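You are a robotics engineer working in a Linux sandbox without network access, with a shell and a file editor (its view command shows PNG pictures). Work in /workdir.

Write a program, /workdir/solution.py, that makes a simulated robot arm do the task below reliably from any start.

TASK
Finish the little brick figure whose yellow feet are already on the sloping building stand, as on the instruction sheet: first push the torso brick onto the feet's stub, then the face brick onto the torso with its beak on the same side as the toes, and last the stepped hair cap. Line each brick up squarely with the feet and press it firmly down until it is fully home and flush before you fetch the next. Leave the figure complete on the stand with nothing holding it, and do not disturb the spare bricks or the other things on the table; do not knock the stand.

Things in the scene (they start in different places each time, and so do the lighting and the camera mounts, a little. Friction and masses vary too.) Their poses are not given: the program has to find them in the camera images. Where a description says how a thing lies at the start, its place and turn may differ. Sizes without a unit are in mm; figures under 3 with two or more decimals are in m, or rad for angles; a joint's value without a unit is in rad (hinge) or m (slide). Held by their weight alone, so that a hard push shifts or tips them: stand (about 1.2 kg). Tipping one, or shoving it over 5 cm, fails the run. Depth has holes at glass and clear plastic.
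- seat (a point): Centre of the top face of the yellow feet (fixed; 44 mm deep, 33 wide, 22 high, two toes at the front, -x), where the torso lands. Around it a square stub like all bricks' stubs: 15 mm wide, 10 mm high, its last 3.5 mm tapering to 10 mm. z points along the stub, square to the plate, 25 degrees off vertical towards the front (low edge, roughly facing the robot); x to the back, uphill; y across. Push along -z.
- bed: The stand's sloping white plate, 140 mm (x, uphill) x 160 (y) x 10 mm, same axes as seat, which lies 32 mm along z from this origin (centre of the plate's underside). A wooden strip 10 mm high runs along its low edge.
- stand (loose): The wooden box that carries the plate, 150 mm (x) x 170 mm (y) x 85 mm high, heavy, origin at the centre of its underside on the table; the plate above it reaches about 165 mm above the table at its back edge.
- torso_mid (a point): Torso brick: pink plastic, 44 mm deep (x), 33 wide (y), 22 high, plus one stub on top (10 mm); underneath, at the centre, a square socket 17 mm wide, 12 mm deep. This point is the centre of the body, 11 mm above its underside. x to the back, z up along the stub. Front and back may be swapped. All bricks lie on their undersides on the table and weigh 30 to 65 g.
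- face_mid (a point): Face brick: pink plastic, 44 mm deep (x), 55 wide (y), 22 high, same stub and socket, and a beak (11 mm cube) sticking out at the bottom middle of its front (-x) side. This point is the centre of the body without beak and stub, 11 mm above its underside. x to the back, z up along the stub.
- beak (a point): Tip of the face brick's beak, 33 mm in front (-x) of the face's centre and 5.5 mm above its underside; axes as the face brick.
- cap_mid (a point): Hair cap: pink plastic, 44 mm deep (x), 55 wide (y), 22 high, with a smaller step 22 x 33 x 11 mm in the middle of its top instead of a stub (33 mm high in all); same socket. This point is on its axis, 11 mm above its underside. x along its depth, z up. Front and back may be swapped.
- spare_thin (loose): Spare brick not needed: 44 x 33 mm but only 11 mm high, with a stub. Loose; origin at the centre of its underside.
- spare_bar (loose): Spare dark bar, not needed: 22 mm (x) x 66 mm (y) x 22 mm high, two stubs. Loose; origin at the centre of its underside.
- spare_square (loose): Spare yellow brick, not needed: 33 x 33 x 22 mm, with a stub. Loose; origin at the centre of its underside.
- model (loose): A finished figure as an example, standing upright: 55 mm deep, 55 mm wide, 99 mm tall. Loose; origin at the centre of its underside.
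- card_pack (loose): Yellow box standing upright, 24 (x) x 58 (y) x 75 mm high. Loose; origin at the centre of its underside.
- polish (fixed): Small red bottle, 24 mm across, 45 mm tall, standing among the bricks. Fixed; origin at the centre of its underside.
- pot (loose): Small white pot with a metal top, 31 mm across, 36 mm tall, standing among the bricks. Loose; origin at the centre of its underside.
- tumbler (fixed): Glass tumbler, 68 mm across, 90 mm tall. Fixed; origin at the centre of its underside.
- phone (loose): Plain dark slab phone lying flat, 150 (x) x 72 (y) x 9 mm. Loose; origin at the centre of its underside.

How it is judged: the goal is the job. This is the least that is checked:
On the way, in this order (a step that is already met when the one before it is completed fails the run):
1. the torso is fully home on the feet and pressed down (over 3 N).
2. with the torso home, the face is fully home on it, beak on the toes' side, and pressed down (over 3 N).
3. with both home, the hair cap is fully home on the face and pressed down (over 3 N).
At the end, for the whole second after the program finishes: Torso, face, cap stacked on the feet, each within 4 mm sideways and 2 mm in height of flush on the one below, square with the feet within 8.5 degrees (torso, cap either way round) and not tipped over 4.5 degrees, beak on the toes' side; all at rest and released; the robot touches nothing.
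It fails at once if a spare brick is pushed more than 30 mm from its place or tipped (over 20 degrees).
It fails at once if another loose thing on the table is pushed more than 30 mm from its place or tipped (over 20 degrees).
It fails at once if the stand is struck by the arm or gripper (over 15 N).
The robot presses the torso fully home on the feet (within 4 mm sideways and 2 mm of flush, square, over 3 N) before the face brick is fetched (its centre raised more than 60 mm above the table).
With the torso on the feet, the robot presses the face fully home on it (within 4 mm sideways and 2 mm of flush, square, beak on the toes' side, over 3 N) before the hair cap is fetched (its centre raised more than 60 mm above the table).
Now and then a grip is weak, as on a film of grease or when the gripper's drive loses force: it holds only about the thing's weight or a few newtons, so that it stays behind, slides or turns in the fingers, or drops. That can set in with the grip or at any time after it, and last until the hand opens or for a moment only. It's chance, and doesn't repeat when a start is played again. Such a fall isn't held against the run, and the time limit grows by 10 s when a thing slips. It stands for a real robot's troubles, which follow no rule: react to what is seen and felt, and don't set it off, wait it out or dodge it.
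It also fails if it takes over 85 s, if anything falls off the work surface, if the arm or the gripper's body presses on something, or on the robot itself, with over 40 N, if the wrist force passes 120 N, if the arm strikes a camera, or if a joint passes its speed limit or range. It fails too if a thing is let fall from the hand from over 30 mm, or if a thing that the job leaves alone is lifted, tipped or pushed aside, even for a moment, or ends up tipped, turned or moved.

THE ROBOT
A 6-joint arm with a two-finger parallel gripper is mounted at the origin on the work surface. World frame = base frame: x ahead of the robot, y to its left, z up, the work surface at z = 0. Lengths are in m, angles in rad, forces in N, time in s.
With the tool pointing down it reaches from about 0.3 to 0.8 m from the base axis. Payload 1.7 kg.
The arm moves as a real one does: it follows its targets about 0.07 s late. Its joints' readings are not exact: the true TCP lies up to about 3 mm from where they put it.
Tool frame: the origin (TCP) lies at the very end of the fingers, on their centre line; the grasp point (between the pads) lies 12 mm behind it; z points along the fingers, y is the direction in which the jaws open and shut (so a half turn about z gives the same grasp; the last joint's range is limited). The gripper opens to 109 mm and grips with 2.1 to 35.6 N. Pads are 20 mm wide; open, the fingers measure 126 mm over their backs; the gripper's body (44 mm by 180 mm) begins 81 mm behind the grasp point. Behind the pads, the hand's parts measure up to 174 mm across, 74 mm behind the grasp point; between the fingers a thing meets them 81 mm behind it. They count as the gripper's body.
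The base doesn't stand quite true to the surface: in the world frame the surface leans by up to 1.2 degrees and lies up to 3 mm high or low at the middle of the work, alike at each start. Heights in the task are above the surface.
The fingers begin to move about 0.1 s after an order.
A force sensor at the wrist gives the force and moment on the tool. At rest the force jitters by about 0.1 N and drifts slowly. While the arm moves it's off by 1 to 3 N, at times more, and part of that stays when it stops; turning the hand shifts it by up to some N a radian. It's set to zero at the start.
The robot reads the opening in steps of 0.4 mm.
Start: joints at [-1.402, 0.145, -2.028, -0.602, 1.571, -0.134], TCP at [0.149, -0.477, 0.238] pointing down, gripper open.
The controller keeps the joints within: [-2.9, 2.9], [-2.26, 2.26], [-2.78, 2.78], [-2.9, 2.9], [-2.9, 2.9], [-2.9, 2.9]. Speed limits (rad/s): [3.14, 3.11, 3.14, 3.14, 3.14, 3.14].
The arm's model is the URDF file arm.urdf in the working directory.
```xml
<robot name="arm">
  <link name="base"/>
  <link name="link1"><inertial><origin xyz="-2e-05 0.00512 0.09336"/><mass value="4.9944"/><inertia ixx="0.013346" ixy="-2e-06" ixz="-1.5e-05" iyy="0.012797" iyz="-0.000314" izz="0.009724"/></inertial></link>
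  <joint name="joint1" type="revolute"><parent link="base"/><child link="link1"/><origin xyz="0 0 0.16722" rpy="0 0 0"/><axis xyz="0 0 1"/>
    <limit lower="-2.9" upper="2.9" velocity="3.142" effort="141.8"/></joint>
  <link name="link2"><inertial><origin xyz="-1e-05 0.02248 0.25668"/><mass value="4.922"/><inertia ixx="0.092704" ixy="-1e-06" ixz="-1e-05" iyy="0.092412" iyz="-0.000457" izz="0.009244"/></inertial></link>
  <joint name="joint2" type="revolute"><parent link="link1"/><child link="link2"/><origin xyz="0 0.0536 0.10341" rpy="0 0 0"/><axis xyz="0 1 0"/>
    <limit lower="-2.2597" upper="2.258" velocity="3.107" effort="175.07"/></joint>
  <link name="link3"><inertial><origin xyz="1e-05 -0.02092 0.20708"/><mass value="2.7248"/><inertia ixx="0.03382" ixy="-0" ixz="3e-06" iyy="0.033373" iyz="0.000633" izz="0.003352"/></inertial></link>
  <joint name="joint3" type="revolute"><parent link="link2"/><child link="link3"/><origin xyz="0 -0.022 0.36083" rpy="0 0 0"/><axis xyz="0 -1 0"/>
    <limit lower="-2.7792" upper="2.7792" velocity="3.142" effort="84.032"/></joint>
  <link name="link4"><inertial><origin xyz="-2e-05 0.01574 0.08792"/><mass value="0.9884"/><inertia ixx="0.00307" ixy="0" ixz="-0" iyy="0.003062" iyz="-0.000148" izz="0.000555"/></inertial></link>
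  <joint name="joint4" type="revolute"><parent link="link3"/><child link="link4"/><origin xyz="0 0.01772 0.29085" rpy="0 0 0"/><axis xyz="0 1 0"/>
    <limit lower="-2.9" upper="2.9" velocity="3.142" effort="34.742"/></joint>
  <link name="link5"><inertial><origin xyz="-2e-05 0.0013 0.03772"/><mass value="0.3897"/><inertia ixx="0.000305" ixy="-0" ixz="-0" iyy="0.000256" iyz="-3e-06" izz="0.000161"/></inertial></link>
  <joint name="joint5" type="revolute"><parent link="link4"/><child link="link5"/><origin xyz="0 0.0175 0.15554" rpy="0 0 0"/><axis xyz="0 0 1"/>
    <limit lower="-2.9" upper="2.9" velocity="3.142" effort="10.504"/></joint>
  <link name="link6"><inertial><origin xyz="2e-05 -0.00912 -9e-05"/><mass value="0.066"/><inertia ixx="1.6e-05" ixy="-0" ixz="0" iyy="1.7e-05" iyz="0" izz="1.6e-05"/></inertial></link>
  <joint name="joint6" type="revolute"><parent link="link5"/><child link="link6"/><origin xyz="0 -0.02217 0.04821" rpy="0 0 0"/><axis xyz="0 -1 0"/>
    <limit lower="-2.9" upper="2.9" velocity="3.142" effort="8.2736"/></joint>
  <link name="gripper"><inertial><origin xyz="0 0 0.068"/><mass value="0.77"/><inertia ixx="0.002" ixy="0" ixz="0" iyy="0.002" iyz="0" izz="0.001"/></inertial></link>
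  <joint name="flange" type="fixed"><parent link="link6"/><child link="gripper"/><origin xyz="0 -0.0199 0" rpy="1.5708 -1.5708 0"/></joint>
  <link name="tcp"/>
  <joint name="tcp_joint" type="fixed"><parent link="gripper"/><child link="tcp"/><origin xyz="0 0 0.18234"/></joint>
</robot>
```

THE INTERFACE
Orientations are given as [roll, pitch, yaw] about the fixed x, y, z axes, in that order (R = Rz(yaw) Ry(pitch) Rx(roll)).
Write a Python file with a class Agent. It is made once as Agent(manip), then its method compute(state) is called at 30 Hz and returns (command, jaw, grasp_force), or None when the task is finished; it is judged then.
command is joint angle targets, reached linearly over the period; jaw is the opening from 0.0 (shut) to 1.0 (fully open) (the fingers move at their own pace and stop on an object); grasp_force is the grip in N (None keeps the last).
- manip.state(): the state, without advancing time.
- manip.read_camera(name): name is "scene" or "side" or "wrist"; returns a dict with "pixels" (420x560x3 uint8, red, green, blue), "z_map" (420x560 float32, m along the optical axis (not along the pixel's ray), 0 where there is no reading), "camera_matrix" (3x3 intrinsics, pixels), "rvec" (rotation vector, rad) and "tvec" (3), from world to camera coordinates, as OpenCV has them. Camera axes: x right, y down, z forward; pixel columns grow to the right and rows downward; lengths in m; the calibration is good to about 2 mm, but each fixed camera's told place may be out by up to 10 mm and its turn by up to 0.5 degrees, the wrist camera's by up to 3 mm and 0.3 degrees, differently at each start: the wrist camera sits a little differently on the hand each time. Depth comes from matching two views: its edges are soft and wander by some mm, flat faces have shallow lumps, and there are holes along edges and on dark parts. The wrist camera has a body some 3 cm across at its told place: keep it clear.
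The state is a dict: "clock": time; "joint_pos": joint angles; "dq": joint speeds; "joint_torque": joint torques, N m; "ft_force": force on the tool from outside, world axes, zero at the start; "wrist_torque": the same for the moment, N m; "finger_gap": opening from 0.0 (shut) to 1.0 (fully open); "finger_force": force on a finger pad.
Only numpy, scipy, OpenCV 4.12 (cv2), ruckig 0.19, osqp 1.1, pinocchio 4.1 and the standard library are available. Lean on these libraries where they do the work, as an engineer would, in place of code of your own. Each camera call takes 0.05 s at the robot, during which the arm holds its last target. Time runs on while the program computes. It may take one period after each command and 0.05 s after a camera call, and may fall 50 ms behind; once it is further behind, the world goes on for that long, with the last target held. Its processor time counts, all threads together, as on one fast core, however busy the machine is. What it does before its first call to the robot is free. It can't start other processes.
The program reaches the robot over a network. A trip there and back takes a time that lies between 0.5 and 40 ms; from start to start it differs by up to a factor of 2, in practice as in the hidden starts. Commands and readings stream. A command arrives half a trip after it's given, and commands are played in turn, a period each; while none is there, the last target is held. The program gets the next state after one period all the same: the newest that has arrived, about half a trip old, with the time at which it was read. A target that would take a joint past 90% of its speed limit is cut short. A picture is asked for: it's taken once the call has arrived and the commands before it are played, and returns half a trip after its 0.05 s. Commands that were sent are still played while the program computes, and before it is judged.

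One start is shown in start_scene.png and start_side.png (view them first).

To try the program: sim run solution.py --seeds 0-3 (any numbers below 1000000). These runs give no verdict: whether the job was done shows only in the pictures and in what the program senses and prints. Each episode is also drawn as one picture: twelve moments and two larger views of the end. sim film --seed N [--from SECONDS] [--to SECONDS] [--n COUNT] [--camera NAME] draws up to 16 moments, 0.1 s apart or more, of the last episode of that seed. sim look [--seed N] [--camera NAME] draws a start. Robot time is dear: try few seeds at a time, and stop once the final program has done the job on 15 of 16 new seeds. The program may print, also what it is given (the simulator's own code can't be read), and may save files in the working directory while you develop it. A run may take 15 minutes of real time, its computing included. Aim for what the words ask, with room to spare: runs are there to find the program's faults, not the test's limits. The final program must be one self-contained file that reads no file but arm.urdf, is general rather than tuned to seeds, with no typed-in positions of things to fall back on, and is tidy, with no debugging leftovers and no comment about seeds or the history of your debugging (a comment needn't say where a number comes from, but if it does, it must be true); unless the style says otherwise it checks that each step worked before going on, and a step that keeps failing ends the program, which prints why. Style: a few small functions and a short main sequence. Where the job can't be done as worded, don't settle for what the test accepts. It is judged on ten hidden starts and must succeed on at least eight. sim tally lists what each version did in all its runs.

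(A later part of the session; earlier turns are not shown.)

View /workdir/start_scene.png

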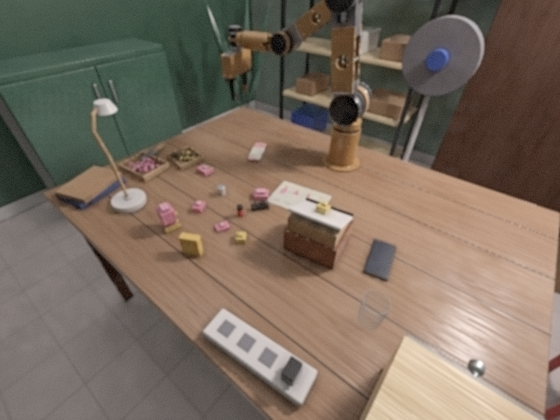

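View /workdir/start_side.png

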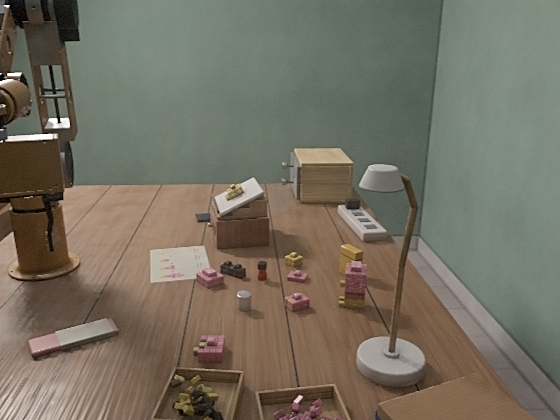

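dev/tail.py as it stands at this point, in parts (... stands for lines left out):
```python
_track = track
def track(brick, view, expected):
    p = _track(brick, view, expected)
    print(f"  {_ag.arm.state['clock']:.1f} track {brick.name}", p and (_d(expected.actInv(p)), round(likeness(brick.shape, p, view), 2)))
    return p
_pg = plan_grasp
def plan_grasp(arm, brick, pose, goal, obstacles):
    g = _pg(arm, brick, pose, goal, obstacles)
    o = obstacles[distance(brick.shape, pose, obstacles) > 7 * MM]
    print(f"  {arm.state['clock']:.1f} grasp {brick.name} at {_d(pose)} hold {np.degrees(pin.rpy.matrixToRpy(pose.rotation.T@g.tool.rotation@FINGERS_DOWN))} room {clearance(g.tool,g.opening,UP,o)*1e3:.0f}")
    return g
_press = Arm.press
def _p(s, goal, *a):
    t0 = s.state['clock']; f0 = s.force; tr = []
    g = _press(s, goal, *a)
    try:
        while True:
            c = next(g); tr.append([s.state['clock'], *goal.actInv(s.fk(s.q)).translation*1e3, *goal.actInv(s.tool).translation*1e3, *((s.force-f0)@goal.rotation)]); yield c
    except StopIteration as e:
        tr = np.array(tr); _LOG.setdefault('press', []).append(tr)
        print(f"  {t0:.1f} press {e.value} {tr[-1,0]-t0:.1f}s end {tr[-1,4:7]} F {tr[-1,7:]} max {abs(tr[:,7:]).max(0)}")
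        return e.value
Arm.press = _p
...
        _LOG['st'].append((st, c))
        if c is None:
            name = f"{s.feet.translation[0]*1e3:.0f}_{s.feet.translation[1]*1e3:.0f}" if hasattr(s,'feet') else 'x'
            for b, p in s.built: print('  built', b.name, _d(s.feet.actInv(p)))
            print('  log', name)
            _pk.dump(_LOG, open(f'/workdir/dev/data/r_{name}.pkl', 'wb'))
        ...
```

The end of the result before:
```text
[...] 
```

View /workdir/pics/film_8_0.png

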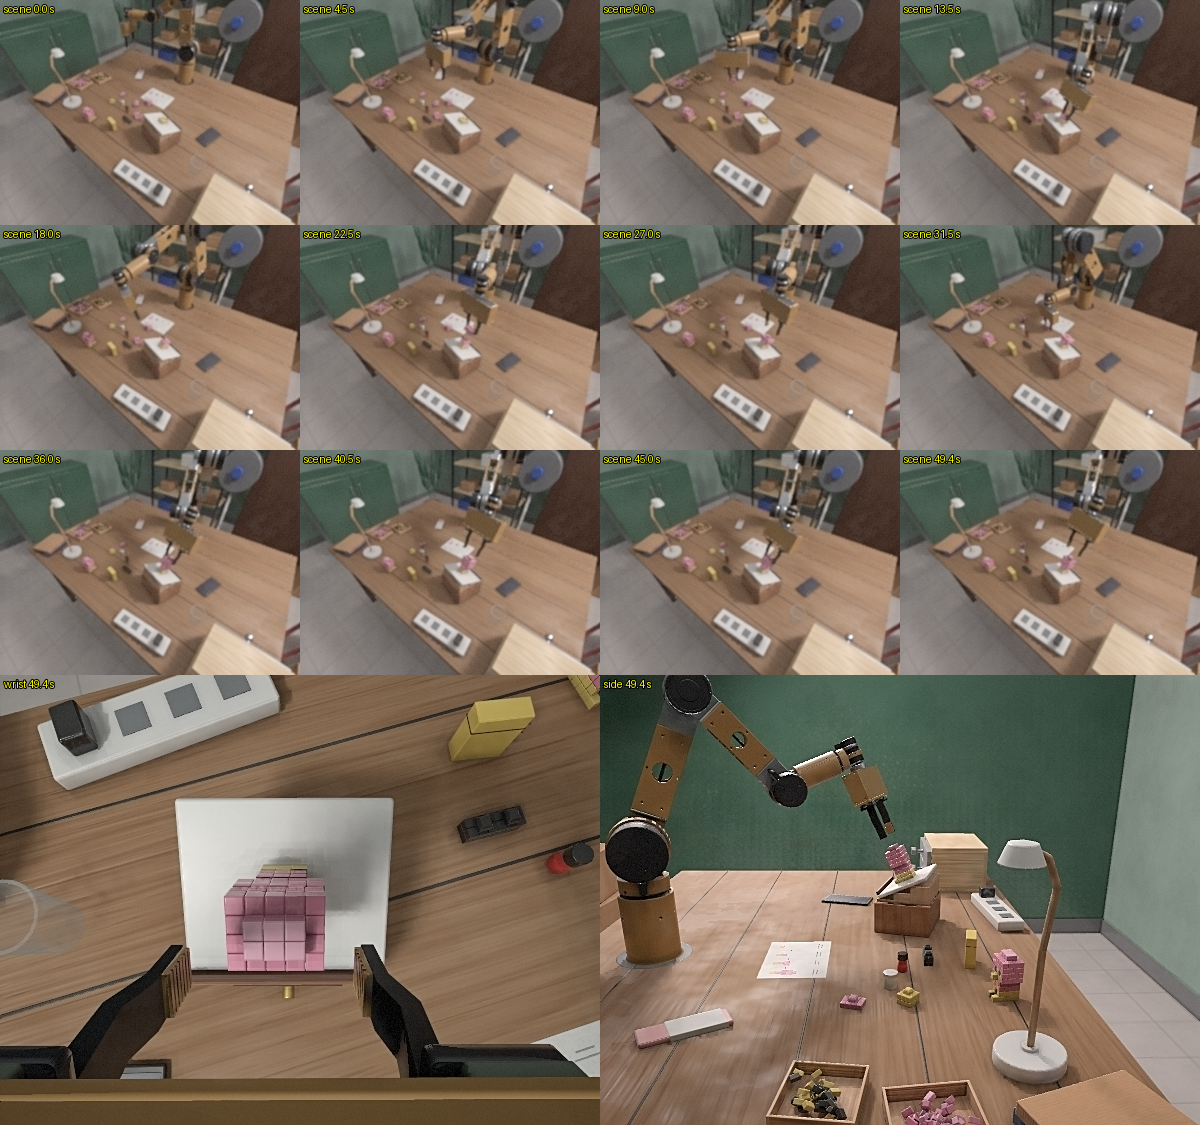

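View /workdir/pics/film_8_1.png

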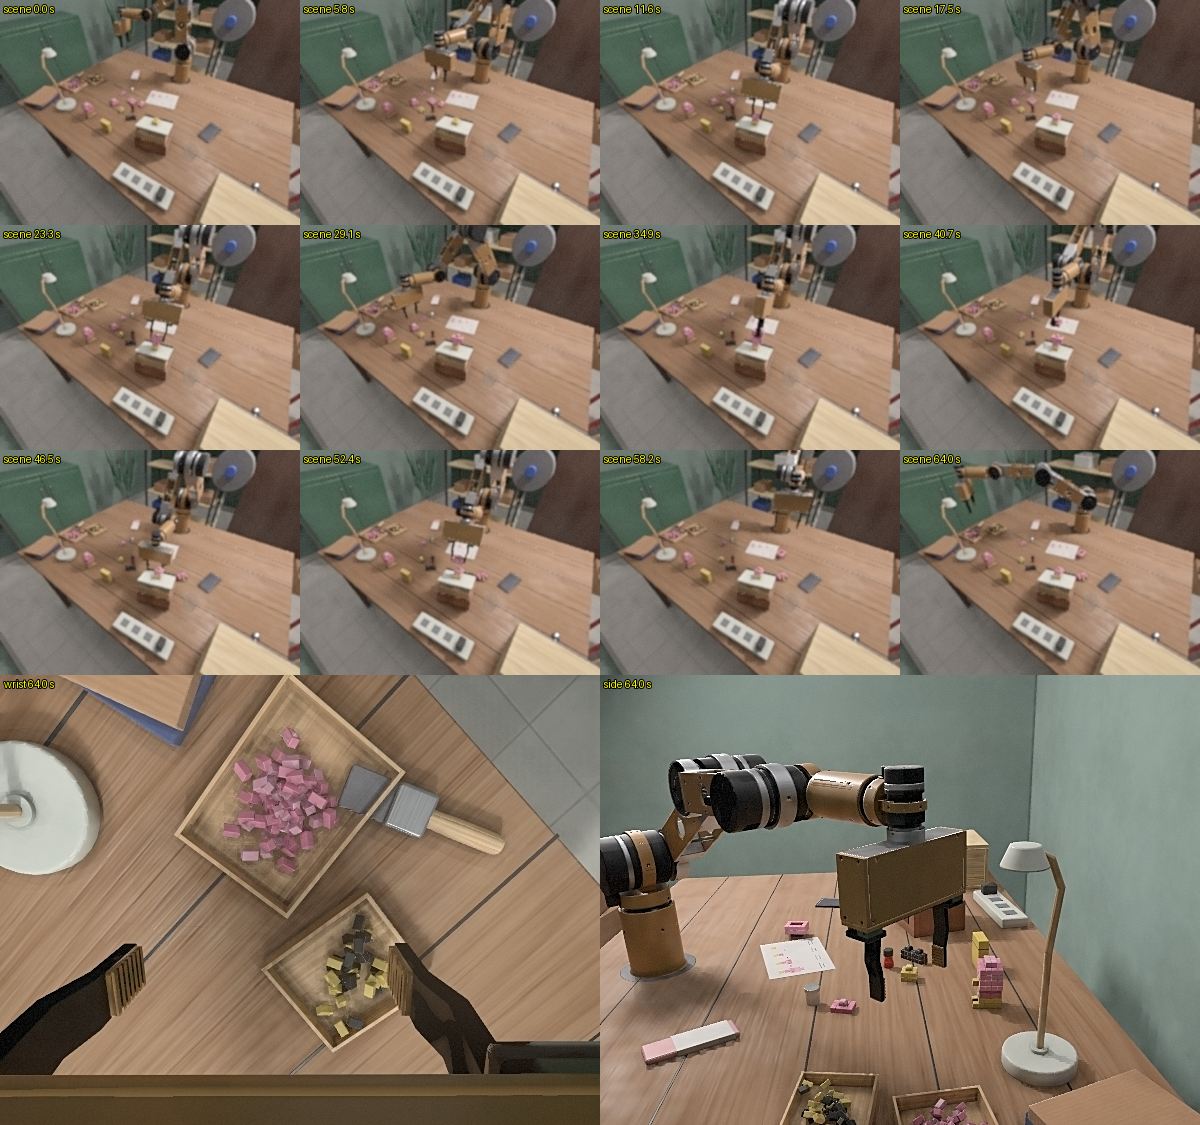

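```bash
cd /workdir; sim film --seed 1 --from 40.5 --to 55.5 --n 16 --camera side; cat > dev/shots.py <<'E'
import sys,pickle,cv2,numpy as np
L=pickle.load(open(f'dev/data/r_{sys.argv[1]}.pkl','rb')); t0=float(sys.argv[2]); t1=float(sys.argv[3]) if len(sys.argv)>3 else 1e9
ims=[]
for i,s in enumerate(L['shots']):
    if t0<=s['clock']<=t1:
        im=s['pixels'][...,::-1].copy(); cv2.putText(im,f"{i} t={s['clock']:.1f}",(5,20),0,.7,(0,255,255),2); ims.append(im)
ims=ims[:12]
while len(ims)%3: ims.append(0*ims[0])
cv2.imwrite('dev/z.png',np.vstack([np.hstack(ims[i:i+3]) for i in range(0,len(ims),3)]))
E
python3 dev/shots.py 646_178 36; ls pics
```

View /workdir/dev/z.png

```text
picture: /workdir/pics/part_0_1.png
film_6_0.png
film_6_1.png
film_6_2.png
film_6_3.png
film_8_0.png
film_8_1.png
look_1.png
look_2.png
look_3.png
look_4.png
look_5.png
part_0_1.png
```

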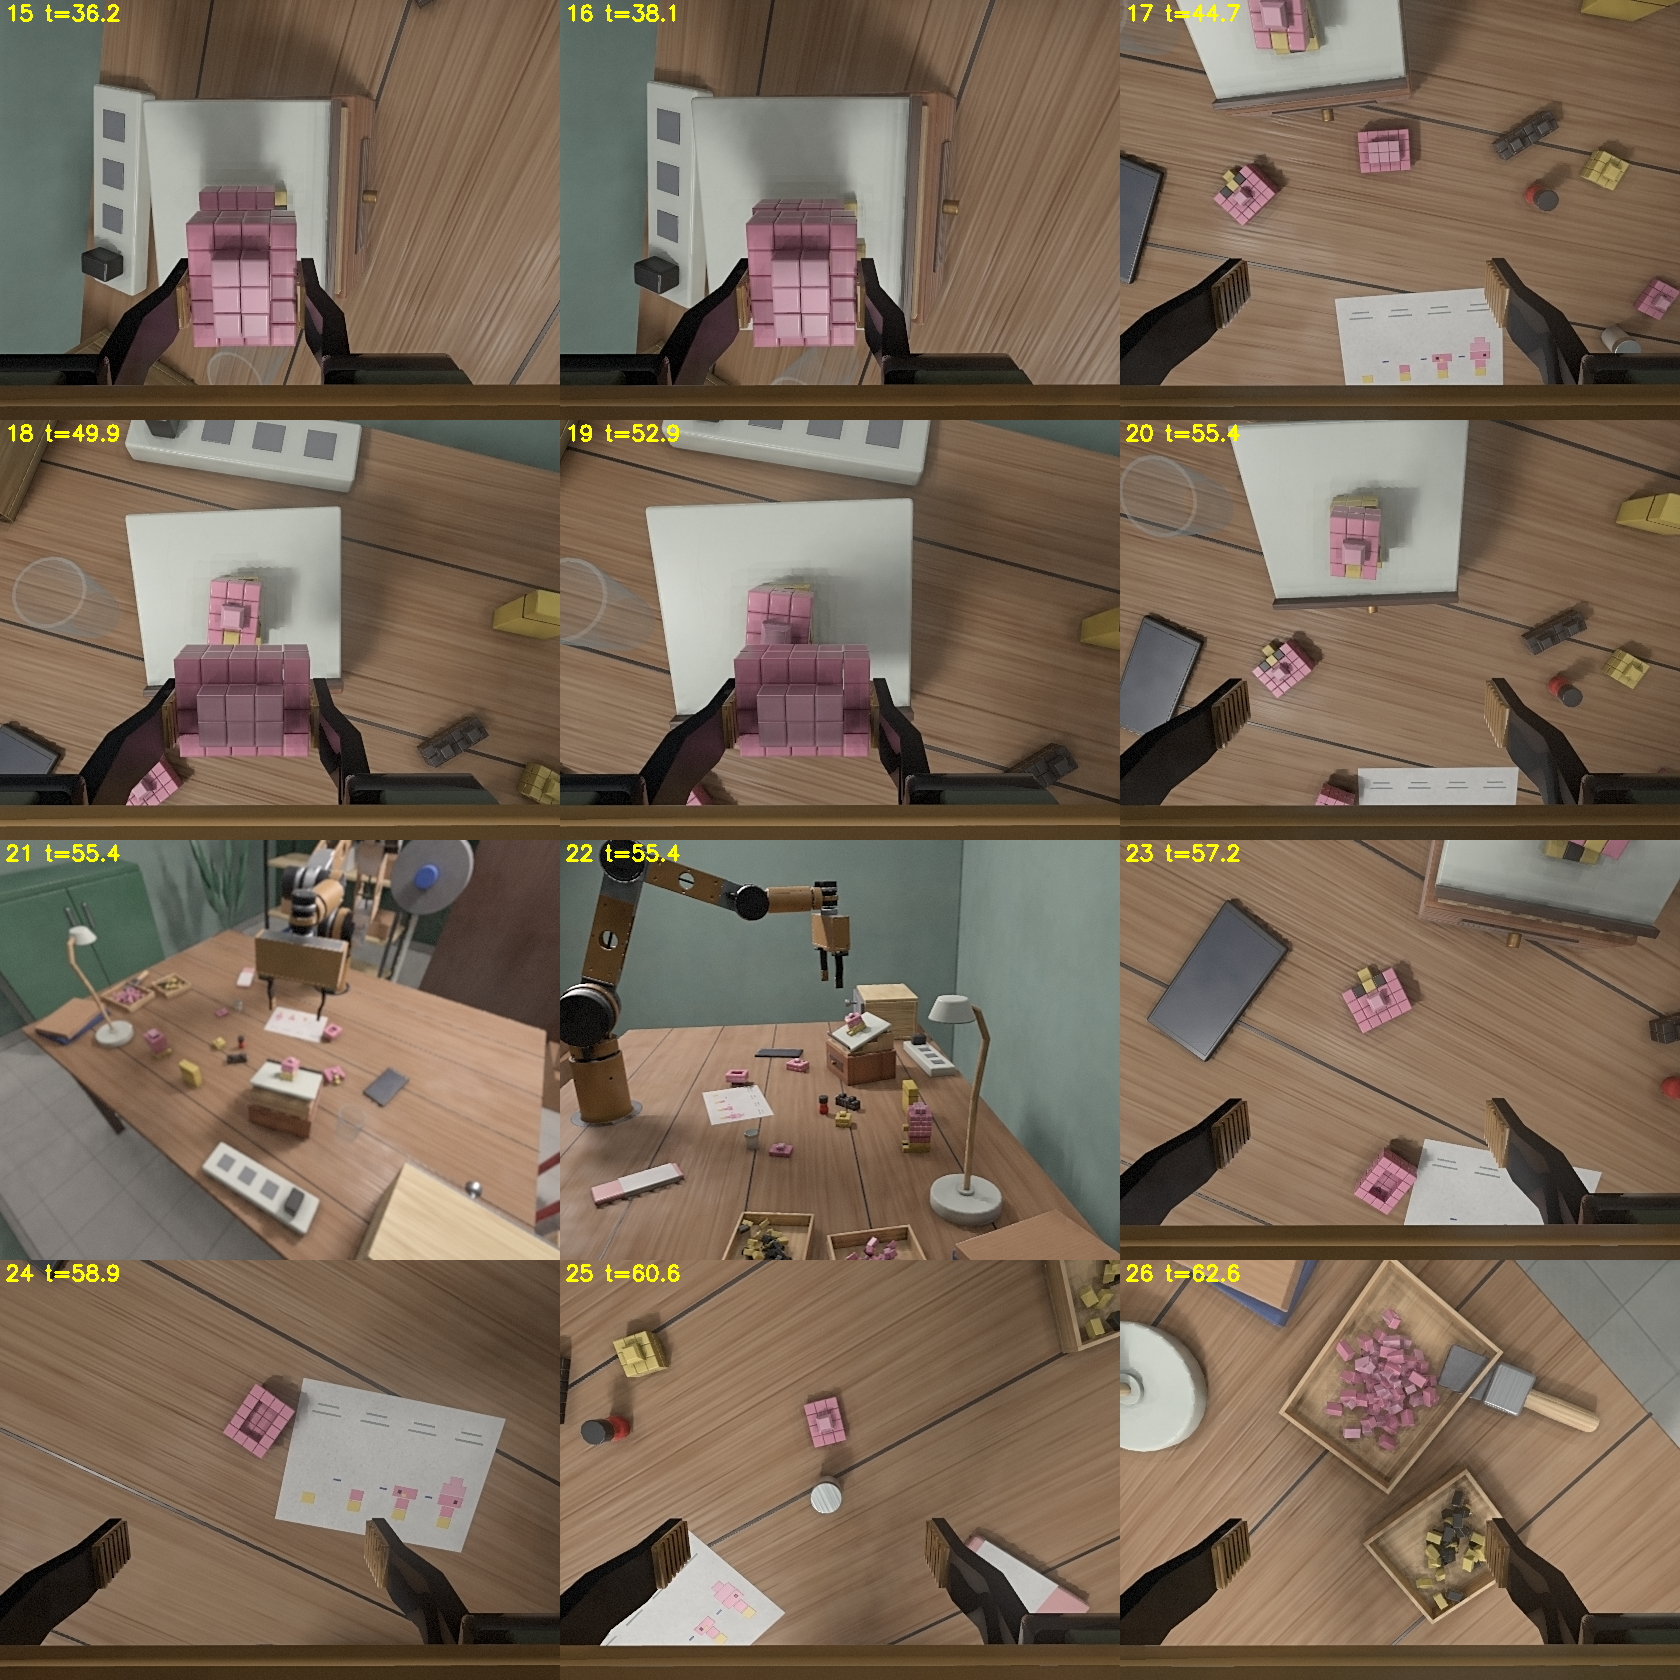

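```bash
cd /workdir; python3 - <<'E'
s=open('solution.py').read()
def rep(a,b):
    global s
    assert s.count(a)==1,(s.count(a),a)
    s=s.replace(a,b)
def between(a,b,new):
    global s
    i=s.index(a); j=s.index(b,i) if b else len(s)
    s=s[:i]+new+s[j:]
rep("TIP_HEIGHT = 5 * MM ","TIP_HEIGHT = 7 * MM ")
rep("TRAVEL_HEIGHT = 0.21          # fingertips clear the stand's plate and the things on the table","RUN_UP = 18 * MM              # a press starts this high, so that the arm runs true at the stub\nTRAVEL_HEIGHT = 0.245         # a held brick clears the stand and the figure")
rep("PRESS_FORCE = 10.0","PRESS_FORCE = 12.0")
rep("ATTEMPTS = 5","MAX_SETBACKS = 8")
rep('''FEET = boxes(NARROW, *STUB)
PLATE = boxes((-70, 70, -80, 80, -10, 0))
''','''FEET = Brick("feet", boxes(NARROW, *STUB), False)
PLATE = boxes((-70, 70, -80, 80, -10, 0))
HOLLOW = boxes((-13, 13, -19, 19, -2, 15))        # what shows of a brick's inside from below
FOREARM = boxes((-50, 50, -50, 65, -50, 240))     # link 4 and the wrist, in the frame of joint 4
''')
rep("fit(FEET, feet, points)","fit(FEET.shape, feet, points)")
rep('''        rotation = cv2.Rodrigues(np.asarray(shot["rvec"], float))[0]
        self.eye = -rotation.T @ np.ravel(shot["tvec"])
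''','''        rotation = cv2.Rodrigues(np.asarray(shot["rvec"], float))[0]
        self.eye = -rotation.T @ np.ravel(shot["tvec"])
        self.camera = pin.SE3(rotation.T, self.eye)
''')
rep('''        self.white =''','''        self.coloured = self.pink | self.yellow
        self.white =''')
rep("self.points[self.pink]) > 2.5 * MM","self.points[self.pink]) > 4 * MM")
between("    def obstacles(self)","def fit(",'''    def obstacles(self, above):
        """Points this high over the table, without the hand's own."""
        return self.points[self.valid & (self.height > above) & (self.depth > 0.2) & (self.points[..., 0] > 0.25)][::3]

    def free_spots(self, count):
        """Points of the table with the most bare table round them."""
        bare = cv2.medianBlur((self.valid & (abs(self.height) < 4 * MM)).astype(np.uint8), 5)
        room = cv2.distanceTransform(np.pad(bare, 1), cv2.DIST_L2, 5)[1:-1, 1:-1]
        room *= self.valid & (abs(np.hypot(self.points[..., 0], self.points[..., 1]) - 0.52) < 0.12)
        for _ in range(count):
            row, col = np.unravel_index(room.argmax(), room.shape)
            yield self.points[row, col]
            cv2.circle(room, (int(col), int(row)), 50, 0, -1)


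''')
between("    covered, gap =","def guesses",'''    covered, gap = np.isfinite(expected), distance(shape, pose, points)
    astray = (abs(gap) > 2.5 * MM) & (distance(HOLLOW, pose, points) > 0)
    agree = (covered & (abs(gap) < 2.5 * MM)).sum()
    wrong = (astray & ((depth > expected) | (pink & (gap < 14 * MM)))).sum()
    return agree / max(agree + wrong, 0.6 * covered.sum(), 60)


''')
between("def identify","def track",'''def best_fit(brick, blob, view):
    """(likeness, pose) of this brick as an explanation of a pink blob."""
    pose = max(guesses(brick.shape, blob), key=lambda guess: likeness(brick.shape, guess, view))
    if likeness(brick.shape, pose, view) > 0.4:
        pose = fit(brick.shape, pose if brick.reversible else beak_forward(pose, view), blob)
    return likeness(brick.shape, pose, view), pose


def detect(brick, view, near, allowed):
    """The brick's pose, lying any way up, among the pink blobs; those nearest to `near` first."""
    blobs = [blob for blob in view.blobs(view.pink, 250) if allowed(blob)]
    for blob in sorted(blobs, key=lambda blob: np.linalg.norm(blob.mean(0) - near)):
        score, pose = best_fit(brick, blob, view)
        if score > 0.75 and all(best_fit(other, blob, view)[0] < score + 0.04 for other in BRICKS if other is not brick):
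            return pose
    return None


''')
rep("< 0.85:\n        centre","< 0.8:\n        centre")
rep('''def in_reach(points):
    return (points[..., 0] > 0.25) & (np.hypot(points[..., 0], points[..., 1]) < 0.85)
''','''def measure_top(brick, view, expected):
    """Pose of the figure's top brick from its upper part, or None if it is not there."""
    points = view.points[view.coloured]
    points = points[(points - expected.translation) @ expected.rotation[:, 2] > 14 * MM]
    pose = fit(brick.shape, expected, points)
    seen = (abs(distance(brick.shape, pose, points)) < 2 * MM).sum()
    return pose if seen > 800 and misfit(pose, expected)[2] < 5 else None


def in_reach(points):
    return (points[..., 0] > 0.15) & (np.hypot(points[..., 0], points[..., 1]) < 0.82)
''')
rep('''    if not spots:
        raise Failure("no pink bricks are to be seen")
''','')
# arm
rep('''        self.opening = JAW_SPAN
        self.last_held_at = None
''','''        self.opening = JAW_SPAN
        self.last_held_at = None
        self.tool_in_camera = View(manip.read_camera("wrist")).camera.actInv(self.tool)
''')
rep('''                return q if inside and q[2] < -0.25 else None''','''                return q if inside and q[2] < -0.25 and self.data.oMi[4].translation[2] > 0.1 else None''')
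rep('''    @property
    def tool(self):''','''    def clearance(self, tool, opening, obstacles):
        """Room round the hand and forearm at this tool pose; a few stray points are ignored."""
        if self.ik(tool) is None:
            return -np.inf
        forearm = distance(FOREARM, self.data.oMi[4], obstacles)
        close = obstacles[np.linalg.norm(obstacles - tool.translation, axis=1) < 0.28]
        return np.partition(np.append(forearm, distance(hand_shape(opening), tool, close)), 3)[3]

    @property
    def tool(self):''')
rep('''    @property
    def holding(self):
        return self.opening == 0 and self.state["finger_gap"] * JAW_SPAN > 5 * MM
''','''    @property
    def gap(self):
        return self.state["finger_gap"] * JAW_SPAN

    @property
    def holding(self):
        return self.opening == 0 and self.gap > 5 * MM

    @property
    def gripping_firmly(self):
        return self.holding and self.state["finger_force"] > 0.75 * GRIP_FORCE
''')
rep('''        if self.holding:
            self.last''','''        if self.holding and self.state["finger_force"] > 0.5:
            self.last''')
between("    def jaws(","def profile",'''    def lower(self, tool, way_out):
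        """Go down to a pose, the last stretch slowly. False if something is in the way."""
        yield from self.glide(shifted(tool, way_out * 0.04))
        return (yield from self.glide(tool, 0.06, BUMP_FORCE))

    def jaws(self, opening):
        """Open or shut the fingers and wait until they stand still."""
        self.opening = min(opening, JAW_SPAN)
        yield from self.wait(0.2)
        for _ in range(20):
            before = self.gap
            yield from self.wait(0.1)
            if abs(self.gap - before) < 0.5 * MM:
                break

    def release(self):
        yield from self.jaws(self.gap + JAW_MARGIN)

    def press(self, goal, axis):
        """Push the tool down `axis` to `goal`, giving way sideways. True once it bears firmly."""
        yield from self.wait(0.2)
        calm, firm = self.force, 0
        offset = self.fk(self.q).translation - goal.translation
        for step in range(round(6 / DT)):
            height = (self.tool.translation - goal.translation) @ axis
            if step == 15 and height > 11 * MM:
                calm = self.force         # the sensor's offset is different in motion
            force = self.force - calm
            push = force @ axis
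            firm = firm + 1 if push > 0.8 * PRESS_FORCE else 0
            if firm >= 8 or height < -3 * MM:
                break
            side = force - push * axis
            speed = 14 * MM if offset @ axis > 2 * MM and push < 4 else 0.5 * MM * (PRESS_FORCE - push)
            offset += DT * (0.7 * MM * (side - side.clip(-1, 1)) - speed * axis)
            yield from self.send(self.ik(shifted(goal, offset), self.q))
        return firm >= 8


''')
between("Grasp = namedtuple","def grasps",'''Grasp = namedtuple("Grasp", "tool way_out opening")


def above(grasp):
    """The tool pose from which a grasp is approached."""
    rise = (TRAVEL_HEIGHT - grasp.tool.translation[2]) / grasp.way_out[2]
    return shifted(grasp.tool, grasp.way_out * max(0.05, rise))


def roomiest(arm, options, obstacles, wanted):
    """Of (cost, grasp) options the cheapest, with a charge for less room than wanted, or None."""
    best_cost, best = np.inf, None
    for cost, grasp in sorted(options, key=lambda option: option[0]):
        if cost < best_cost:
            room = min(arm.clearance(pin.SE3.Interpolate(grasp.tool, above(grasp), share), grasp.opening, obstacles)
                       for share in (0, 0.2, 0.5, 1))
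            cost += 16 * max(0, 1 - room / wanted)
            if room > 1.5 * MM and cost < best_cost:
                best_cost, best = cost, grasp
    return best


''')
rep('"""(cost, grasp, way out) across','"""(cost, grasp) across')
rep("Grasp(tool, to_travel_height(tool, way_out), np.ptp(across) + JAW_MARGIN), way_out","Grasp(tool, way_out, np.ptp(across) + JAW_MARGIN)")
rep("(1 if brick.reversible else 4)","(1.5 if brick.reversible else 5)")
rep("not 1.5 * MM < tips[:, 2].min() < 15 * MM","not 2 * MM < tips[:, 2].min() < 17 * MM")
rep("arm.reaches(tool, shifted(tool, goal.rotation[:, 2] * 0.05))]","arm.reaches(tool, vantage(tool, goal))]")
rep('''def seating(''','''def vantage(tool, goal):
    """A pose near `tool` from which the camera sees both the held brick and its seat."""
    axes = frame(goal.rotation[:, 2], tool.rotation[:, 0], goal.translation).rotation
    return shifted(tool, axes @ [-0.035, 0, 0.045])


def seating(''')
between("def plan_grasp",None,'''def plan_grasp(arm, brick, pose, goal, obstacles):
    """The best free grasp, preferring those with which the brick can be seated directly."""
    options = []
    for cost, grasp in grasps(brick, pose):
        if arm.reaches(grasp.tool):
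            direct = seating(arm, brick, grasp.tool.actInv(pose), goal) is not None
            options.append((cost + 8 * (not direct) + abs(arm.ik(grasp.tool)[5]) / 3, grasp))
    return roomiest(arm, options, obstacles[distance(brick.shape, pose, obstacles) > 7 * MM], 7 * MM)


def plan_parking(arm, brick, hold, spots, obstacles):
    """How to set the held brick on the table: upright, or else with its top away from the base."""
    options = []
    for (rank, spot), r in product(enumerate(spots), CUBE_TURNS):
        rotation = frame(UP, spot, spot).rotation @ r
        pose = pin.SE3(rotation, spot - rotation[:, 2] * 11 * MM)
        tool = pose * hold.inverse()
        lowest = min(corners(brick.shape, pose)[:, 2].min(), corners(hand_shape(arm.gap)[:1], tool)[:, 2].min())
        if tool.rotation[2, 2] < -0.6 and abs(tool.rotation[2, 1]) < 0.55:
            grasp = Grasp(shifted(tool, UP * (spot[2] - lowest)), UP, arm.gap + JAW_MARGIN)
            options.append((20 * (1 - r[2, 2]) + 2 * (2 - r[0, 0] - r[0, 2]) + rank / 2, grasp))
    return roomiest(arm, options, obstacles, 25 * MM)


# ---------------------------------------------------------------- the job

class Agent:
    def __init__(self, manip):
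        self.manip = manip
        self.commands = self.run()

    def compute(self, state):
        try:
            self.arm.state = state
            return next(self.commands, None)
        except Failure as failure:
            print(f"Stopped: {failure}.")
            return None

    def run(self):
        yield from self.survey()
        setbacks = 0
        while len(self.figure) <= len(BRICKS):
            brick = BRICKS[len(self.figure) - 1]
            try:
                hold = yield from self.pick(brick)
                yield from self.insert(brick, hold)
                yield from self.inspect(brick)
            except Setback as setback:
                print(f"{self.arm.state['clock']:.1f} s, {brick.name}: {setback}.")
                setbacks += 1
                if setbacks > MAX_SETBACKS:
                    raise Failure(f"the {brick.name} keeps going wrong") from setback
        print("The figure is complete.")

    def survey(self):
        """Find the bricks, the obstacles and the feet."""
        fixed = self.fixed_views()
        self.feet = rough_feet(fixed)
        self.spots = pink_spots(fixed)
        if not self.spots:
            raise Failure("no pink bricks are to be seen")
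        self.tall = thinned(np.vstack([view.obstacles(0.06) for view in fixed]), 10 ** 6)
        self.tall = self.tall[np.linalg.norm(self.tall, axis=1) < 1.1]
        self.figure = []              # (brick, pose) of what is home, from the feet up
        middle = np.median(self.spots, axis=0)
        self.overview = yield from self.look_down(middle, 0.3)
        if self.overview is None:
            raise Failure("the bricks cannot be looked at from above")
        poses = {brick.name: detect(brick, self.overview, middle, self.may_be_loose) for brick in BRICKS}
        self.last_seen = {name: pose.translation if pose else middle for name, pose in poses.items()}
        yield from self.arm.move(tool_over(self.feet, 0.11))
        self.feet = measure_feet((yield from self.look()), self.feet)
        self.figure.append((FEET, self.feet))

    @property
    def goal(self):
        """Where the next brick belongs: on the top one, square with the feet."""
        return pin.SE3(self.feet.rotation, self.figure[-1][1].act(UP * BRICK_HEIGHT))

    def over_stand(self, point):
        return np.linalg.norm((point - self.feet.translation)[:2]) < 0.13

    def may_be_loose(self, blob):
        """Tells loose bricks from those of the example figure, which stands taller."""
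        return self.over_stand(blob.mean(0)) or np.percentile(self.overview.above_table(blob), 95) < 0.07

    def fixed_views(self):
        return [View(self.manip.read_camera(name)) for name in ("scene", "side")]

    def look(self):
        """A wrist picture in which only loose bricks count as pink."""
        yield from self.arm.wait(0.3)
        view = View(self.manip.read_camera("wrist"))
        for brick, pose in self.figure:
            view.ignore(brick.shape, pose)
        return view

    def look_down(self, spot, height):
        """A wrist picture of a place from above, or None if the hand cannot get there."""
        pose = frame(UP, spot, [*spot[:2], height + 0.04 * self.over_stand(spot)])
        for back in np.arange(0.03, 0.2, 0.03):
            tool = tool_over(shifted(pose, -back * pose.rotation[:, 0]), 0)
            if self.arm.clearance(tool, JAW_SPAN, self.tall) > 0.03:
                self.arm.opening = JAW_SPAN
                yield from self.arm.move(tool)
                return (yield from self.look())
        return None

    def places(self, brick):
        """Where to look for a brick: where it last was, then at any pink, new pink first."""
        last = self.last_seen[brick.name]
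        yield last
        yield from sorted(pink_spots(self.fixed_views()) + [self.feet.translation], key=lambda spot: (
            np.linalg.norm(self.spots - spot, axis=1).min() < 0.03, np.linalg.norm(spot - last)))

    def find(self, brick):
        """The loose brick's pose and the obstacles round it."""
        for spot in self.places(brick):
            view = yield from self.look_down(spot, TRAVEL_HEIGHT)
            pose = view and detect(brick, view, spot, self.may_be_loose)
            if pose:
                self.last_seen[brick.name] = pose.translation
                if np.linalg.norm((pose.translation - spot)[:2]) > 0.08:
                    return (yield from self.find(brick))
                return pose, np.vstack([view.obstacles(5 * MM), self.tall])
        raise Failure(f"the {brick.name} is nowhere to be seen")

    def pick(self, brick):
        """Grip and lift the brick; returns its expected pose in the tool frame."""
        arm = self.arm
        pose, obstacles = yield from self.find(brick)
        grasp = plan_grasp(arm, brick, pose, self.goal, obstacles)
        if grasp is None:
            raise Setback("there is no room for the fingers")
        arm.opening = grasp.opening
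        yield from arm.move(above(grasp))
        if not (yield from arm.lower(grasp.tool, grasp.way_out)):
            yield from arm.glide(above(grasp))
            raise Setback("the fingers met something on the way down")
        yield from arm.jaws(0)
        if arm.gripping_firmly:
            yield from arm.glide(above(grasp))
            if arm.gripping_firmly:
                return grasp.tool.actInv(pose)
            self.check_held(brick)
            yield from arm.lower(grasp.tool, grasp.way_out)
        yield from arm.jaws(grasp.opening)
        yield from arm.glide(above(grasp))
        raise Setback("the grip was weak")

    def check_held(self, brick):
        if not self.arm.holding:
            self.last_seen[brick.name] = self.arm.last_held_at
            raise Setback("it slipped out of the fingers")

    def measure_hold(self, brick, hold):
        """A wrist picture, and in it the brick's pose in the tool frame (None if not made out)."""
        view = yield from self.look()
        tool = view.camera * self.arm.tool_in_camera
        pose = track(brick, view, tool * hold)
        return view, pose and tool.actInv(pose)

    def insert(self, brick, hold):
        """Press the held brick home and let go; if that cannot be done, put it back on the table."""
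        arm, axis = self.arm, self.feet.rotation[:, 2]
        for _ in range(2):
            tool = seating(arm, brick, hold, self.goal)
            if tool is None:
                break
            yield from arm.move(vantage(tool, self.goal))
            view, seen = yield from self.measure_hold(brick, hold)
            self.check_held(brick)
            hold = seen or hold
            tool = self.update_top(view) and seen and seating(arm, brick, hold, self.goal)
            if not tool:
                break
            clear = yield from arm.glide(shifted(tool, axis * RUN_UP), 0.15, BUMP_FORCE)
            home = clear and arm.holding and (yield from self.press_home(brick, hold, tool))
            yield from arm.glide(shifted(tool, axis * 0.06), 0.2)
            if home:
                return
            self.check_held(brick)
        yield from self.park(brick, hold)
        raise Setback("it could not be seated with this grip, so it is back on the table")

    def update_top(self, view):
        """Measure the figure's top brick anew. False if it has come off."""
        brick, expected = self.figure.pop()
        pose = measure_top(brick, view, expected)
        if pose:
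            self.figure.append((brick, pose))
        elif brick is FEET:
            raise Failure("the feet are no longer where they were")
        return pose is not None

    def press_home(self, brick, hold, tool):
        """Press, and let go once the brick is home; if the grip gives way, grip anew and press again."""
        arm, axis = self.arm, self.feet.rotation[:, 2]
        for _ in range(3):
            firm = yield from arm.press(tool, axis)
            _, seen = yield from self.measure_hold(brick, hold)
            sideways, height, tilt, _ = misfit(arm.tool * (seen or hold), self.goal)
            if not arm.holding or sideways > 4 * MM or abs(height) > 6 * MM or tilt > 10:
                return False
            yield from arm.release()
            self.last_seen[brick.name] = self.goal.translation
            if firm and height < 1.5 * MM:
                return True
            print(f"{arm.state['clock']:.1f} s, {brick.name}: not pressed home, gripping anew.")
            yield from arm.glide(shifted(self.goal * facing(brick, hold, tool.rotation.T @ self.goal.rotation).inverse(), axis * MM))
            yield from arm.wait(0.3)
            yield from arm.jaws(0)
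            tool = arm.tool
        return False

    def park(self, brick, hold):
        """Set the held brick down on a free part of the table."""
        arm = self.arm
        obstacles = np.vstack([self.overview.obstacles(5 * MM), self.tall,
                               *(corners(part.shape, pose) for part, pose in self.figure)])
        grasp = plan_parking(arm, brick, hold, self.overview.free_spots(6), obstacles)
        if grasp is None:
            raise Failure(f"there is no room to set the {brick.name} down")
        yield from arm.move(above(grasp))
        self.check_held(brick)
        if (yield from arm.lower(shifted(grasp.tool, UP * RUN_UP), UP)):
            yield from arm.press(grasp.tool, UP)
        yield from arm.release()
        self.last_seen[brick.name] = grasp.tool.translation
        yield from arm.glide(above(grasp))

    def inspect(self, brick):
        """Count the released brick as part of the figure if it sits flush and square."""
        pose = track(brick, (yield from self.look()), self.goal)
        if pose is None:
            raise Setback("it is not on the figure")
        sideways, height, tilt, twist = misfit(pose, self.goal)
        if sideways > 3 * MM or abs(height) > 1.5 * MM or tilt > 3.5 or twist > 6:
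            raise Setback(f"it sits {sideways / MM:.1f} mm aside, {height / MM:.1f} mm high, "
                          f"{tilt:.1f} degrees tipped and {twist:.1f} degrees turned")
        self.figure.append((brick, pose))
''')
rep("        self.manip = manip\n        self.commands","        self.manip = manip\n        self.arm = Arm(manip)\n        self.commands")
rep("        self.manip = manip\n        self.state = manip.state()","        self.state = manip.state()")
rep('''        try:
            self.arm.state = state
''','''        self.arm.state = state
        try:
''')
rep('''            yield from arm.glide(shifted(self.goal * facing(brick, hold, tool.rotation.T @ self.goal.rotation).inverse(), axis * MM))
''','''            yield from arm.glide(shifted(tool, axis * MM))
''')
rep('''        self.tall = thinned(np.vstack([view.obstacles(0.06) for view in fixed]), 10 ** 6)
        self.tall = self.tall[np.linalg.norm(self.tall, axis=1) < 1.1]
''','''        self.tall = np.vstack([view.obstacles(0.06) for view in fixed])
''')
rep('''        return self.points[self.valid & (self.height > above) & (self.depth > 0.2) & (self.points[..., 0] > 0.25)][::3]
''','''        points = self.points[(self.height > above) & (self.depth > 0.2)][::3]
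        return points[(points[:, 0] > 0.28) & (np.linalg.norm(points, axis=1) < 1.1)]
''')
rep('"""Points this high over the table, without the hand\'s own."""','"""Points this high over the table in front of the robot, without the hand\'s own."""')
open('solution.py','w').write(s)

t=open('dev/tail.py').read()
t=t.replace("""    o = obstacles[""","""    if g is None: return g
    o = obstacles[""").replace("clearance(g.tool,g.opening,UP,o)","arm.clearance(g.tool,g.opening,o)")
t=t.replace("g = _press(s, goal, *a)","g = _press(s, goal, *a); goal = frame(a[0], goal.rotation[:,0], goal.translation)")
t=t.replace("in s.built:","in s.figure[1:]:").replace("round(likeness(brick.shape, p, view), 2)","float(round(likeness(brick.shape, p, view), 2))")
t=t.replace("_pg = plan_grasp","""_mt = measure_top
def measure_top(brick, view, expected):
    p = _mt(brick, view, expected)
    print(f"       top {brick.name}", p and _d(expected.actInv(p)))
    return p
_pp = plan_parking
def plan_parking(arm, brick, hold, spots, obstacles):
    g = _pp(arm, brick, hold, spots, obstacles)
    print(f"  {arm.state['clock']:.1f} park", g and (_d(g.tool*hold), _d(g.tool), round(arm.clearance(g.tool,g.opening,obstacles)*1e3)))
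    return g
_pg = plan_grasp""")
t=t.replace("""max {abs(tr[:,7:]).max(0)}")""","""max {abs(tr[:,7:]).max(0)} xy@10 {tr[np.argmax(tr[:,6]<10),4:6]} grip {s.state['finger_force']:.0f}")""")
open('dev/tail.py','w').write(t)
E
cat > dev/off2.py <<'E'
import sys,glob,pickle,time; sys.path.insert(0,'.')
from solution import *
np.set_printoptions(precision=4, suppress=True,linewidth=150)
L=pickle.load(open(f'dev/data/r_{sys.argv[1]}.pkl','rb'))
for i in sys.argv[2:]:
    v=View(L['shots'][int(i)])
    for b in v.blobs(v.pink,250):
        r=[best_fit(k,b,v) for k in BRICKS]; p=max(r,key=lambda a:a[0])[1]
        print(i,len(b),np.array([a[0] for a in r]).round(2),p.translation,np.degrees(pin.rpy.matrixToRpy(p.rotation)).round(1))
E
python3 dev/off2.py 646_178 2 23 24 26;python3 dev/off2.py 614_196 2 4; bash dev/run.sh 1-3
```

```text
2 2166 [0.62 0.78 0.99] [ 0.562  -0.2239  0.005 ] [  0.4  -0.4 167.6]
2 1628 [0.74 1.   0.87] [ 0.4784 -0.1325  0.0056] [ 0.2  0.4 -3.3]
2 1060 [0.96 0.78 0.61] [ 0.4651 -0.0565  0.0058] [ -0.1  -0.6 177.9]
2 1034 [0. 0. 0.] [ 0.4479 -0.2504  0.0169] [179.7  -0.5  73.9]
2 682 [0. 0. 0.] [ 0.1386 -0.3787  0.0215] [179.9  -0.   27.9]
23 2359 [0.51 0.89 0.95] [0.3064 0.1627 0.039 ] [-179.3   -0.3   82.4]
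23 2287 [0.73 0.98 0.87] [0.4762 0.26   0.0037] [  -0.8   -0.3 -125.5]
23 363 [0.56 0.37 0.38] [0.6525 0.1937 0.1548] [-156.9  -65.8 -143.8]
24 2871 [0.52 0.87 0.94] [0.3073 0.1626 0.04  ] [-179.1   -0.3   82.1]
26 6675 [0.29 0.34 0.34] [ 0.6141 -0.6239  0.0109] [  1.7  -8.9 163.5]
2 1955 [0.71 0.98 0.87] [ 0.5774 -0.0156  0.0063] [ -0.4   0.3 -38.1]
2 1812 [0.43 0.81 0.97] [ 0.433  -0.0484  0.0081] [  0.4  -1.3 164.1]
2 1135 [0. 0. 0.] [ 0.4781 -0.2626  0.0176] [-179.4   -0.1   73. ]
2 1029 [0.97 0.92 0.81] [ 0.4968 -0.1048  0.0069] [  -0.8   -0.3 -142.9]
4 2780 [0.7  0.96 0.85] [ 0.577  -0.0159  0.0063] [ -0.2   0.6 -38. ]
4 2501 [0.48 0.74 0.98] [ 0.4328 -0.0492  0.008 ] [  0.3  -1.2 163.5]
4 1584 [0. 0. 0.] [ 0.4781 -0.2626  0.0175] [-179.2    0.1   74. ]
4 1435 [0.97 0.92 0.84] [ 0.4961 -0.1052  0.0069] [  -0.9   -0.6 -143.8]
4 365 [0. 0. 0.] [ 0.2479 -0.315   0.0203] [-179.8    9.8   28.4]
seed 1: ran (53.64 s, 2.27 s of it while the program computed)
  peaks (forces smoothed over 0.04 s; joint_speed as a share of its limit): {'wrist_N': 10.52, 'joint_speed': 0.64}
  printed:
      5.3 grasp torso at [463.2 -57.5   5.4] [  0.3  -1.1 179.7] hold [ -0.  -0. 180.] room 2
      10.9 track torso ('[ 2.5 -2.3 -4.4] [-0.2 -9.   0.4]', 0.99)
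           top feet [-0.3 -0.3  0.1] [0.4 0.3 0.5]
      11.6 press True 2.7s end [ 1.4  0.1 -0.5] F [-0.6 -0.1 10.7] max [ 1.3  1.9 10.7] xy@10 [ 0.1 -0.6] grip 30
      14.6 track torso ('[0.3 0.2 0. ] [ 0.1 -0.6 -0.2]', 0.98)
      16.1 track torso ('[-0.6  0.4 -0.7] [ 0.   0.2 -0. ]', 0.93)
      17.6 grasp face at [ 477.2 -132.8    5.4] [-0.1  0.8 -3.8] hold [ 0. 45.  0.] room 5
    26.0 s, face: the grip was weak.
      27.6 grasp face at [ 477.3 -128.7    5.4] [ 0.   0.8 -4. ] hold [ 0. 20.  0.] room 22
      33.4 track face ('[-0.5  2.   2.3] [-0.4 -0.1 -0.2]', 0.91)
           top torso [ 0.9 -0.1  1.2] [ 0.3 -0.2  0.3]
      34.1 press True 2.5s end [ 1.4 -0.1 -0.1] F [-1.4  0.5 11.1] max [ 2.2  0.7 11.1] xy@10 [-0.3  0. ] grip 30
      36.9 track face ('[-0.1 -0.3 -0. ] [0.2 0.2 0.1]', 0.91)
      38.4 track face ('[-0.7  0.4 -0.3] [-0.1 -0.  -0. ]', 0.96)
    39.9 s, cap: there is no room for the fingers.
      40.8 grasp cap at [ 560.2 -223.5    4.5] [ -0.   -0.7 166.4] hold [  0.  20. 180.] room 7
      46.8 track cap ('[ 0.  -2.   2.4] [ 0.6  0.6 -0. ]', 0.96)
           top face [ 0.1 -0.2  0.1] [0.1 0.1 0. ]
      47.5 press True 2.9s end [ 1.9 -0.2  0. ] F [-2.2  0.2  9.6] max [2.4 0.8 9.7] xy@10 [-0.3  0. ] grip 30
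      50.8 track cap ('[ 0.2 -0.4  0. ] [-0.1 -0.3 -0. ]', 0.99)
      52.3 track cap ('[-1.   0.7 -0. ] [-0.3 -0.1 -0.3]', 0.95)
    The figure is complete.
      built torso [ 0.1 -0.1 22.6] [ 0.3 -0.   0.3]
      built face [-0.5 -0.1 44.4] [0. 0. 0.]
      built cap [-1.5  0.7 66.3] [-0.3 -0.1 -0.3]
      log 646_178
seed 2: ran (74.8 s, 4.61 s of it while the program computed)
  peaks (forces smoothed over 0.04 s; joint_speed as a share of its limit): {'wrist_N': 10.66, 'joint_speed': 0.75}
  printed:
      5.5 grasp torso at [ 476.2 -246.1    6.3] [  0.3  -0.1 141.5] hold [ -0.  45. 180.] room 17
      10.5 park ('[ 473.5 -387.     7.2] [ 0.  -0.  50.7]', '[ 478.9 -380.5   21.3] [ 180.    45.  -129.3]', 24)
      13.3 press True 2.6s end [ 0.2  1.8 -0.1] F [-0.1 -1.8 11.9] max [ 0.7  1.8 11.9] xy@10 [-0.2 -0.4] grip 30
    17.6 s, torso: it could not be seated with this grip, so it is back on the table.
    18.9 s, torso: there is no room for the fingers.
      19.9 grasp torso at [ 470.9 -388.5    7. ] [   0.1   -0.1 -128.3] hold [-0. 20. 90.] room 10
      26.2 track torso ('[ 0.6 -0.7  1.9] [-0.6 -0.8 -0.6]', 0.96)
           top feet [ 4.7 -3.4  1.1] [ 0.2 -0.3  0.1]
      26.9 press True 3.0s end [ 0.5 -2.2 -1.1] F [-0.7  0.3 10.9] max [ 2.3  1.1 10.9] xy@10 [0.9 0.6] grip 30
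      30.2 track torso ('[ 0.1 -0.1  0. ] [-0.1  0.1 -0. ]', 0.93)
      31.7 track torso ('[ 0.6  1.2 -1.1] [ 0.2 -0.2  0. ]', 0.97)
    33.0 s, face: there is no room for the fingers.
    34.4 s, face: there is no room for the fingers.
      35.6 grasp face at [685.5 -76.4   1.9] [ -0.5   0.3 -41.5] hold [ 0. -0. 90.] room 3
      41.9 track face ('[ 0.1 -1.6  1.7] [ 0.2  0.  -0.6]', 0.96)
           top torso [ 0.3  0.1 -0.7] [ 0.  -0.1 -0.3]
      42.6 press True 3.0s end [ 0.8 -2.  -0.7] F [-0.1  0.4 10.5] max [ 1.1  1.6 10.5] xy@10 [1.1 0.4] grip 30
      46.0 track face ('[ 0.2 -0.1  0. ] [ 0.  -0.1 -0.1]', 0.94)
      47.4 track face ('[ 0.1  1.2 -0.7] [ 0.2  0.1 -0.6]', 0.95)
      48.8 grasp cap at [ 475.6 -122.6    5.6] [  0.3  -0.5 172.2] hold [  0.  45. 180.] room 28
      53.8 park ('[ 473.5 -387.     7.2] [ 0.   0.  50.7]', '[ 478.9 -380.5   21.3] [-180.    45.  -129.3]', 24)
      56.7 press True 1.9s end [-0.3  0.7  4.1] F [-0.5 -1.2 11.3] max [ 0.6  1.5 11.4] xy@10 [-0.2 -0.4] grip 30
    60.2 s, cap: it could not be seated with this grip, so it is back on the table.
      61.5 grasp cap at [ 469.5 -387.5    6.9] [  -0.4   -0.8 -129.4] hold [ 0. 20. 90.] room 4
      67.9 track cap ('[-0.1 -0.2  2. ] [0.4 0.  0.2]', 0.95)
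           top face [0.2 0.1 1.1] [ 0.  -0.1  0.7]
      68.7 press True 2.9s end [ 0.6 -2.  -0.8] F [-1.2  0.1 10.3] max [ 1.5  1.  10.4] xy@10 [1.1 0.7] grip 30
      71.9 track cap ('[-0.1 -0.1  0. ] [-0.1  0.  -0.2]', 0.95)
      73.4 track cap ('[-0.5  1.1 -0.7] [ 0.1  0.1 -0.1]', 0.94)
    The figure is complete.
      built torso [ 5.5 -2.2 21.3] [ 0.2 -0.3 -0.2]
      built face [ 5.8 -1.  43.7] [ 0.2 -0.   0.1]
      built cap [ 5.2 -0.  65. ] [ 0.1  0.1 -0.1]
      log 704_125
seed 3: ran (62.76 s, 4.79 s of it while the program computed)
  peaks (forces smoothed over 0.04 s; joint_speed as a share of its limit): {'wrist_N': 9.98, 'joint_speed': 0.75}
  printed:
      5.4 grasp torso at [561.2  30.7   4.1] [ -0.2  -1.7 144.5] hold [  0.  45. 180.] room 31
      10.8 park ('[ 495.3 -405.1    7. ] [ 0.  -0.  50.7]', '[ 500.6 -398.5   21.1] [ 180.    45.  -129.3]', 26)
      13.8 press True 2.6s end [-0.   1.6  0.1] F [-0.3 -2.3  9.7] max [1.  2.3 9.8] xy@10 [-0.3 -0.5] grip 30
    18.0 s, torso: it could not be seated with this grip, so it is back on the table.
      19.3 grasp torso at [ 495.  -405.8    7.2] [  -0.5    0.2 -130.1] hold [  0.  -0. 180.] room 14
      25.8 track torso ('[2.9 0.  2.7] [ 0.5 -0.7 -0.3]', 0.98)
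           top feet [-0.2 -0.1  0.2] [-0.   0.  -0.1]
      26.5 press True 2.5s end [ 1.4  0.3 -0.1] F [-2.1 -1.1 10.6] max [ 2.4  1.1 10.6] xy@10 [-0.3  0.2] grip 30
      29.3 track torso ('[ 0.  -0.1 -0.1] [ 0.1 -0.1 -0.2]', 0.95)
      30.8 track torso ('[-0.5  0.6 -0.3] [-0.  -0.2  0.8]', 0.95)
      32.2 grasp face at [598.5 -86.9   4.1] [-0.2  1.  -6.1] hold [ 0. 20.  0.] room 13
      38.1 track face ('[ 0.4 -0.   1.9] [ 0.1 -0.5 -0.3]', 0.9)
           top torso [0.8 0.  0.3] [-0.4  0.  -0.9]
      38.9 press True 2.6s end [1.5 0.4 0.1] F [-2.7 -0.4 10.2] max [ 2.9  0.8 10.2] xy@10 [-0.4  0.3] grip 30
      41.8 track face ('[-0.2  0.   0. ] [ 0.1  0.5 -0.1]', 0.94)
      43.3 track face ('[-1.2  1.2 -0. ] [-0.   0.2 -0.1]', 0.96)
    44.8 s, cap: there is no room for the fingers.
    45.8 s, cap: there is no room for the fingers.
    46.7 s, cap: there is no room for the fingers.
    47.5 s, cap: there is no room for the fingers.
    48.4 s, cap: there is no room for the fingers.
    49.2 s, cap: there is no room for the fingers.
      50.1 grasp cap at [ 613.6 -226.5    4.3] [  -0.    -0.6 -149.3] hold [ -0.   0. 180.] room 2
      56.3 track cap ('[ 1.9 -0.3  2.4] [-0.1  0.2 -0.2]', 0.98)
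           top face [-0.3  0.  -0.3] [-0.  0.  0.]
      57.0 press True 2.5s end [1.4 0.3 0.1] F [-2.9 -0.4  9.9] max [3.  0.5 9.9] xy@10 [-0.4  0.3] grip 30
      59.8 track cap ('[0.  0.1 0. ] [-0.  -0.2  0.1]', 0.97)
      61.3 track cap ('[-1.2  0.8  0. ] [-0.1  0.   0.4]', 0.99)
    The figure is complete.
      built torso [ 0.1  0.5 22.2] [-0.5 -0.2 -0. ]
      built face [-1.5  1.9 43.9] [-0.1  0.2 -0.1]
      built cap [-2.6  2.8 65.9] [-0.1  0.   0.4]
      log 624_226
seed 1 drawn, picture: /workdir/pics/film_11_1.png
seed 2 drawn, picture: /workdir/pics/film_11_2.png
seed 3 drawn, picture: /workdir/pics/film_11_3.png
3 run
```

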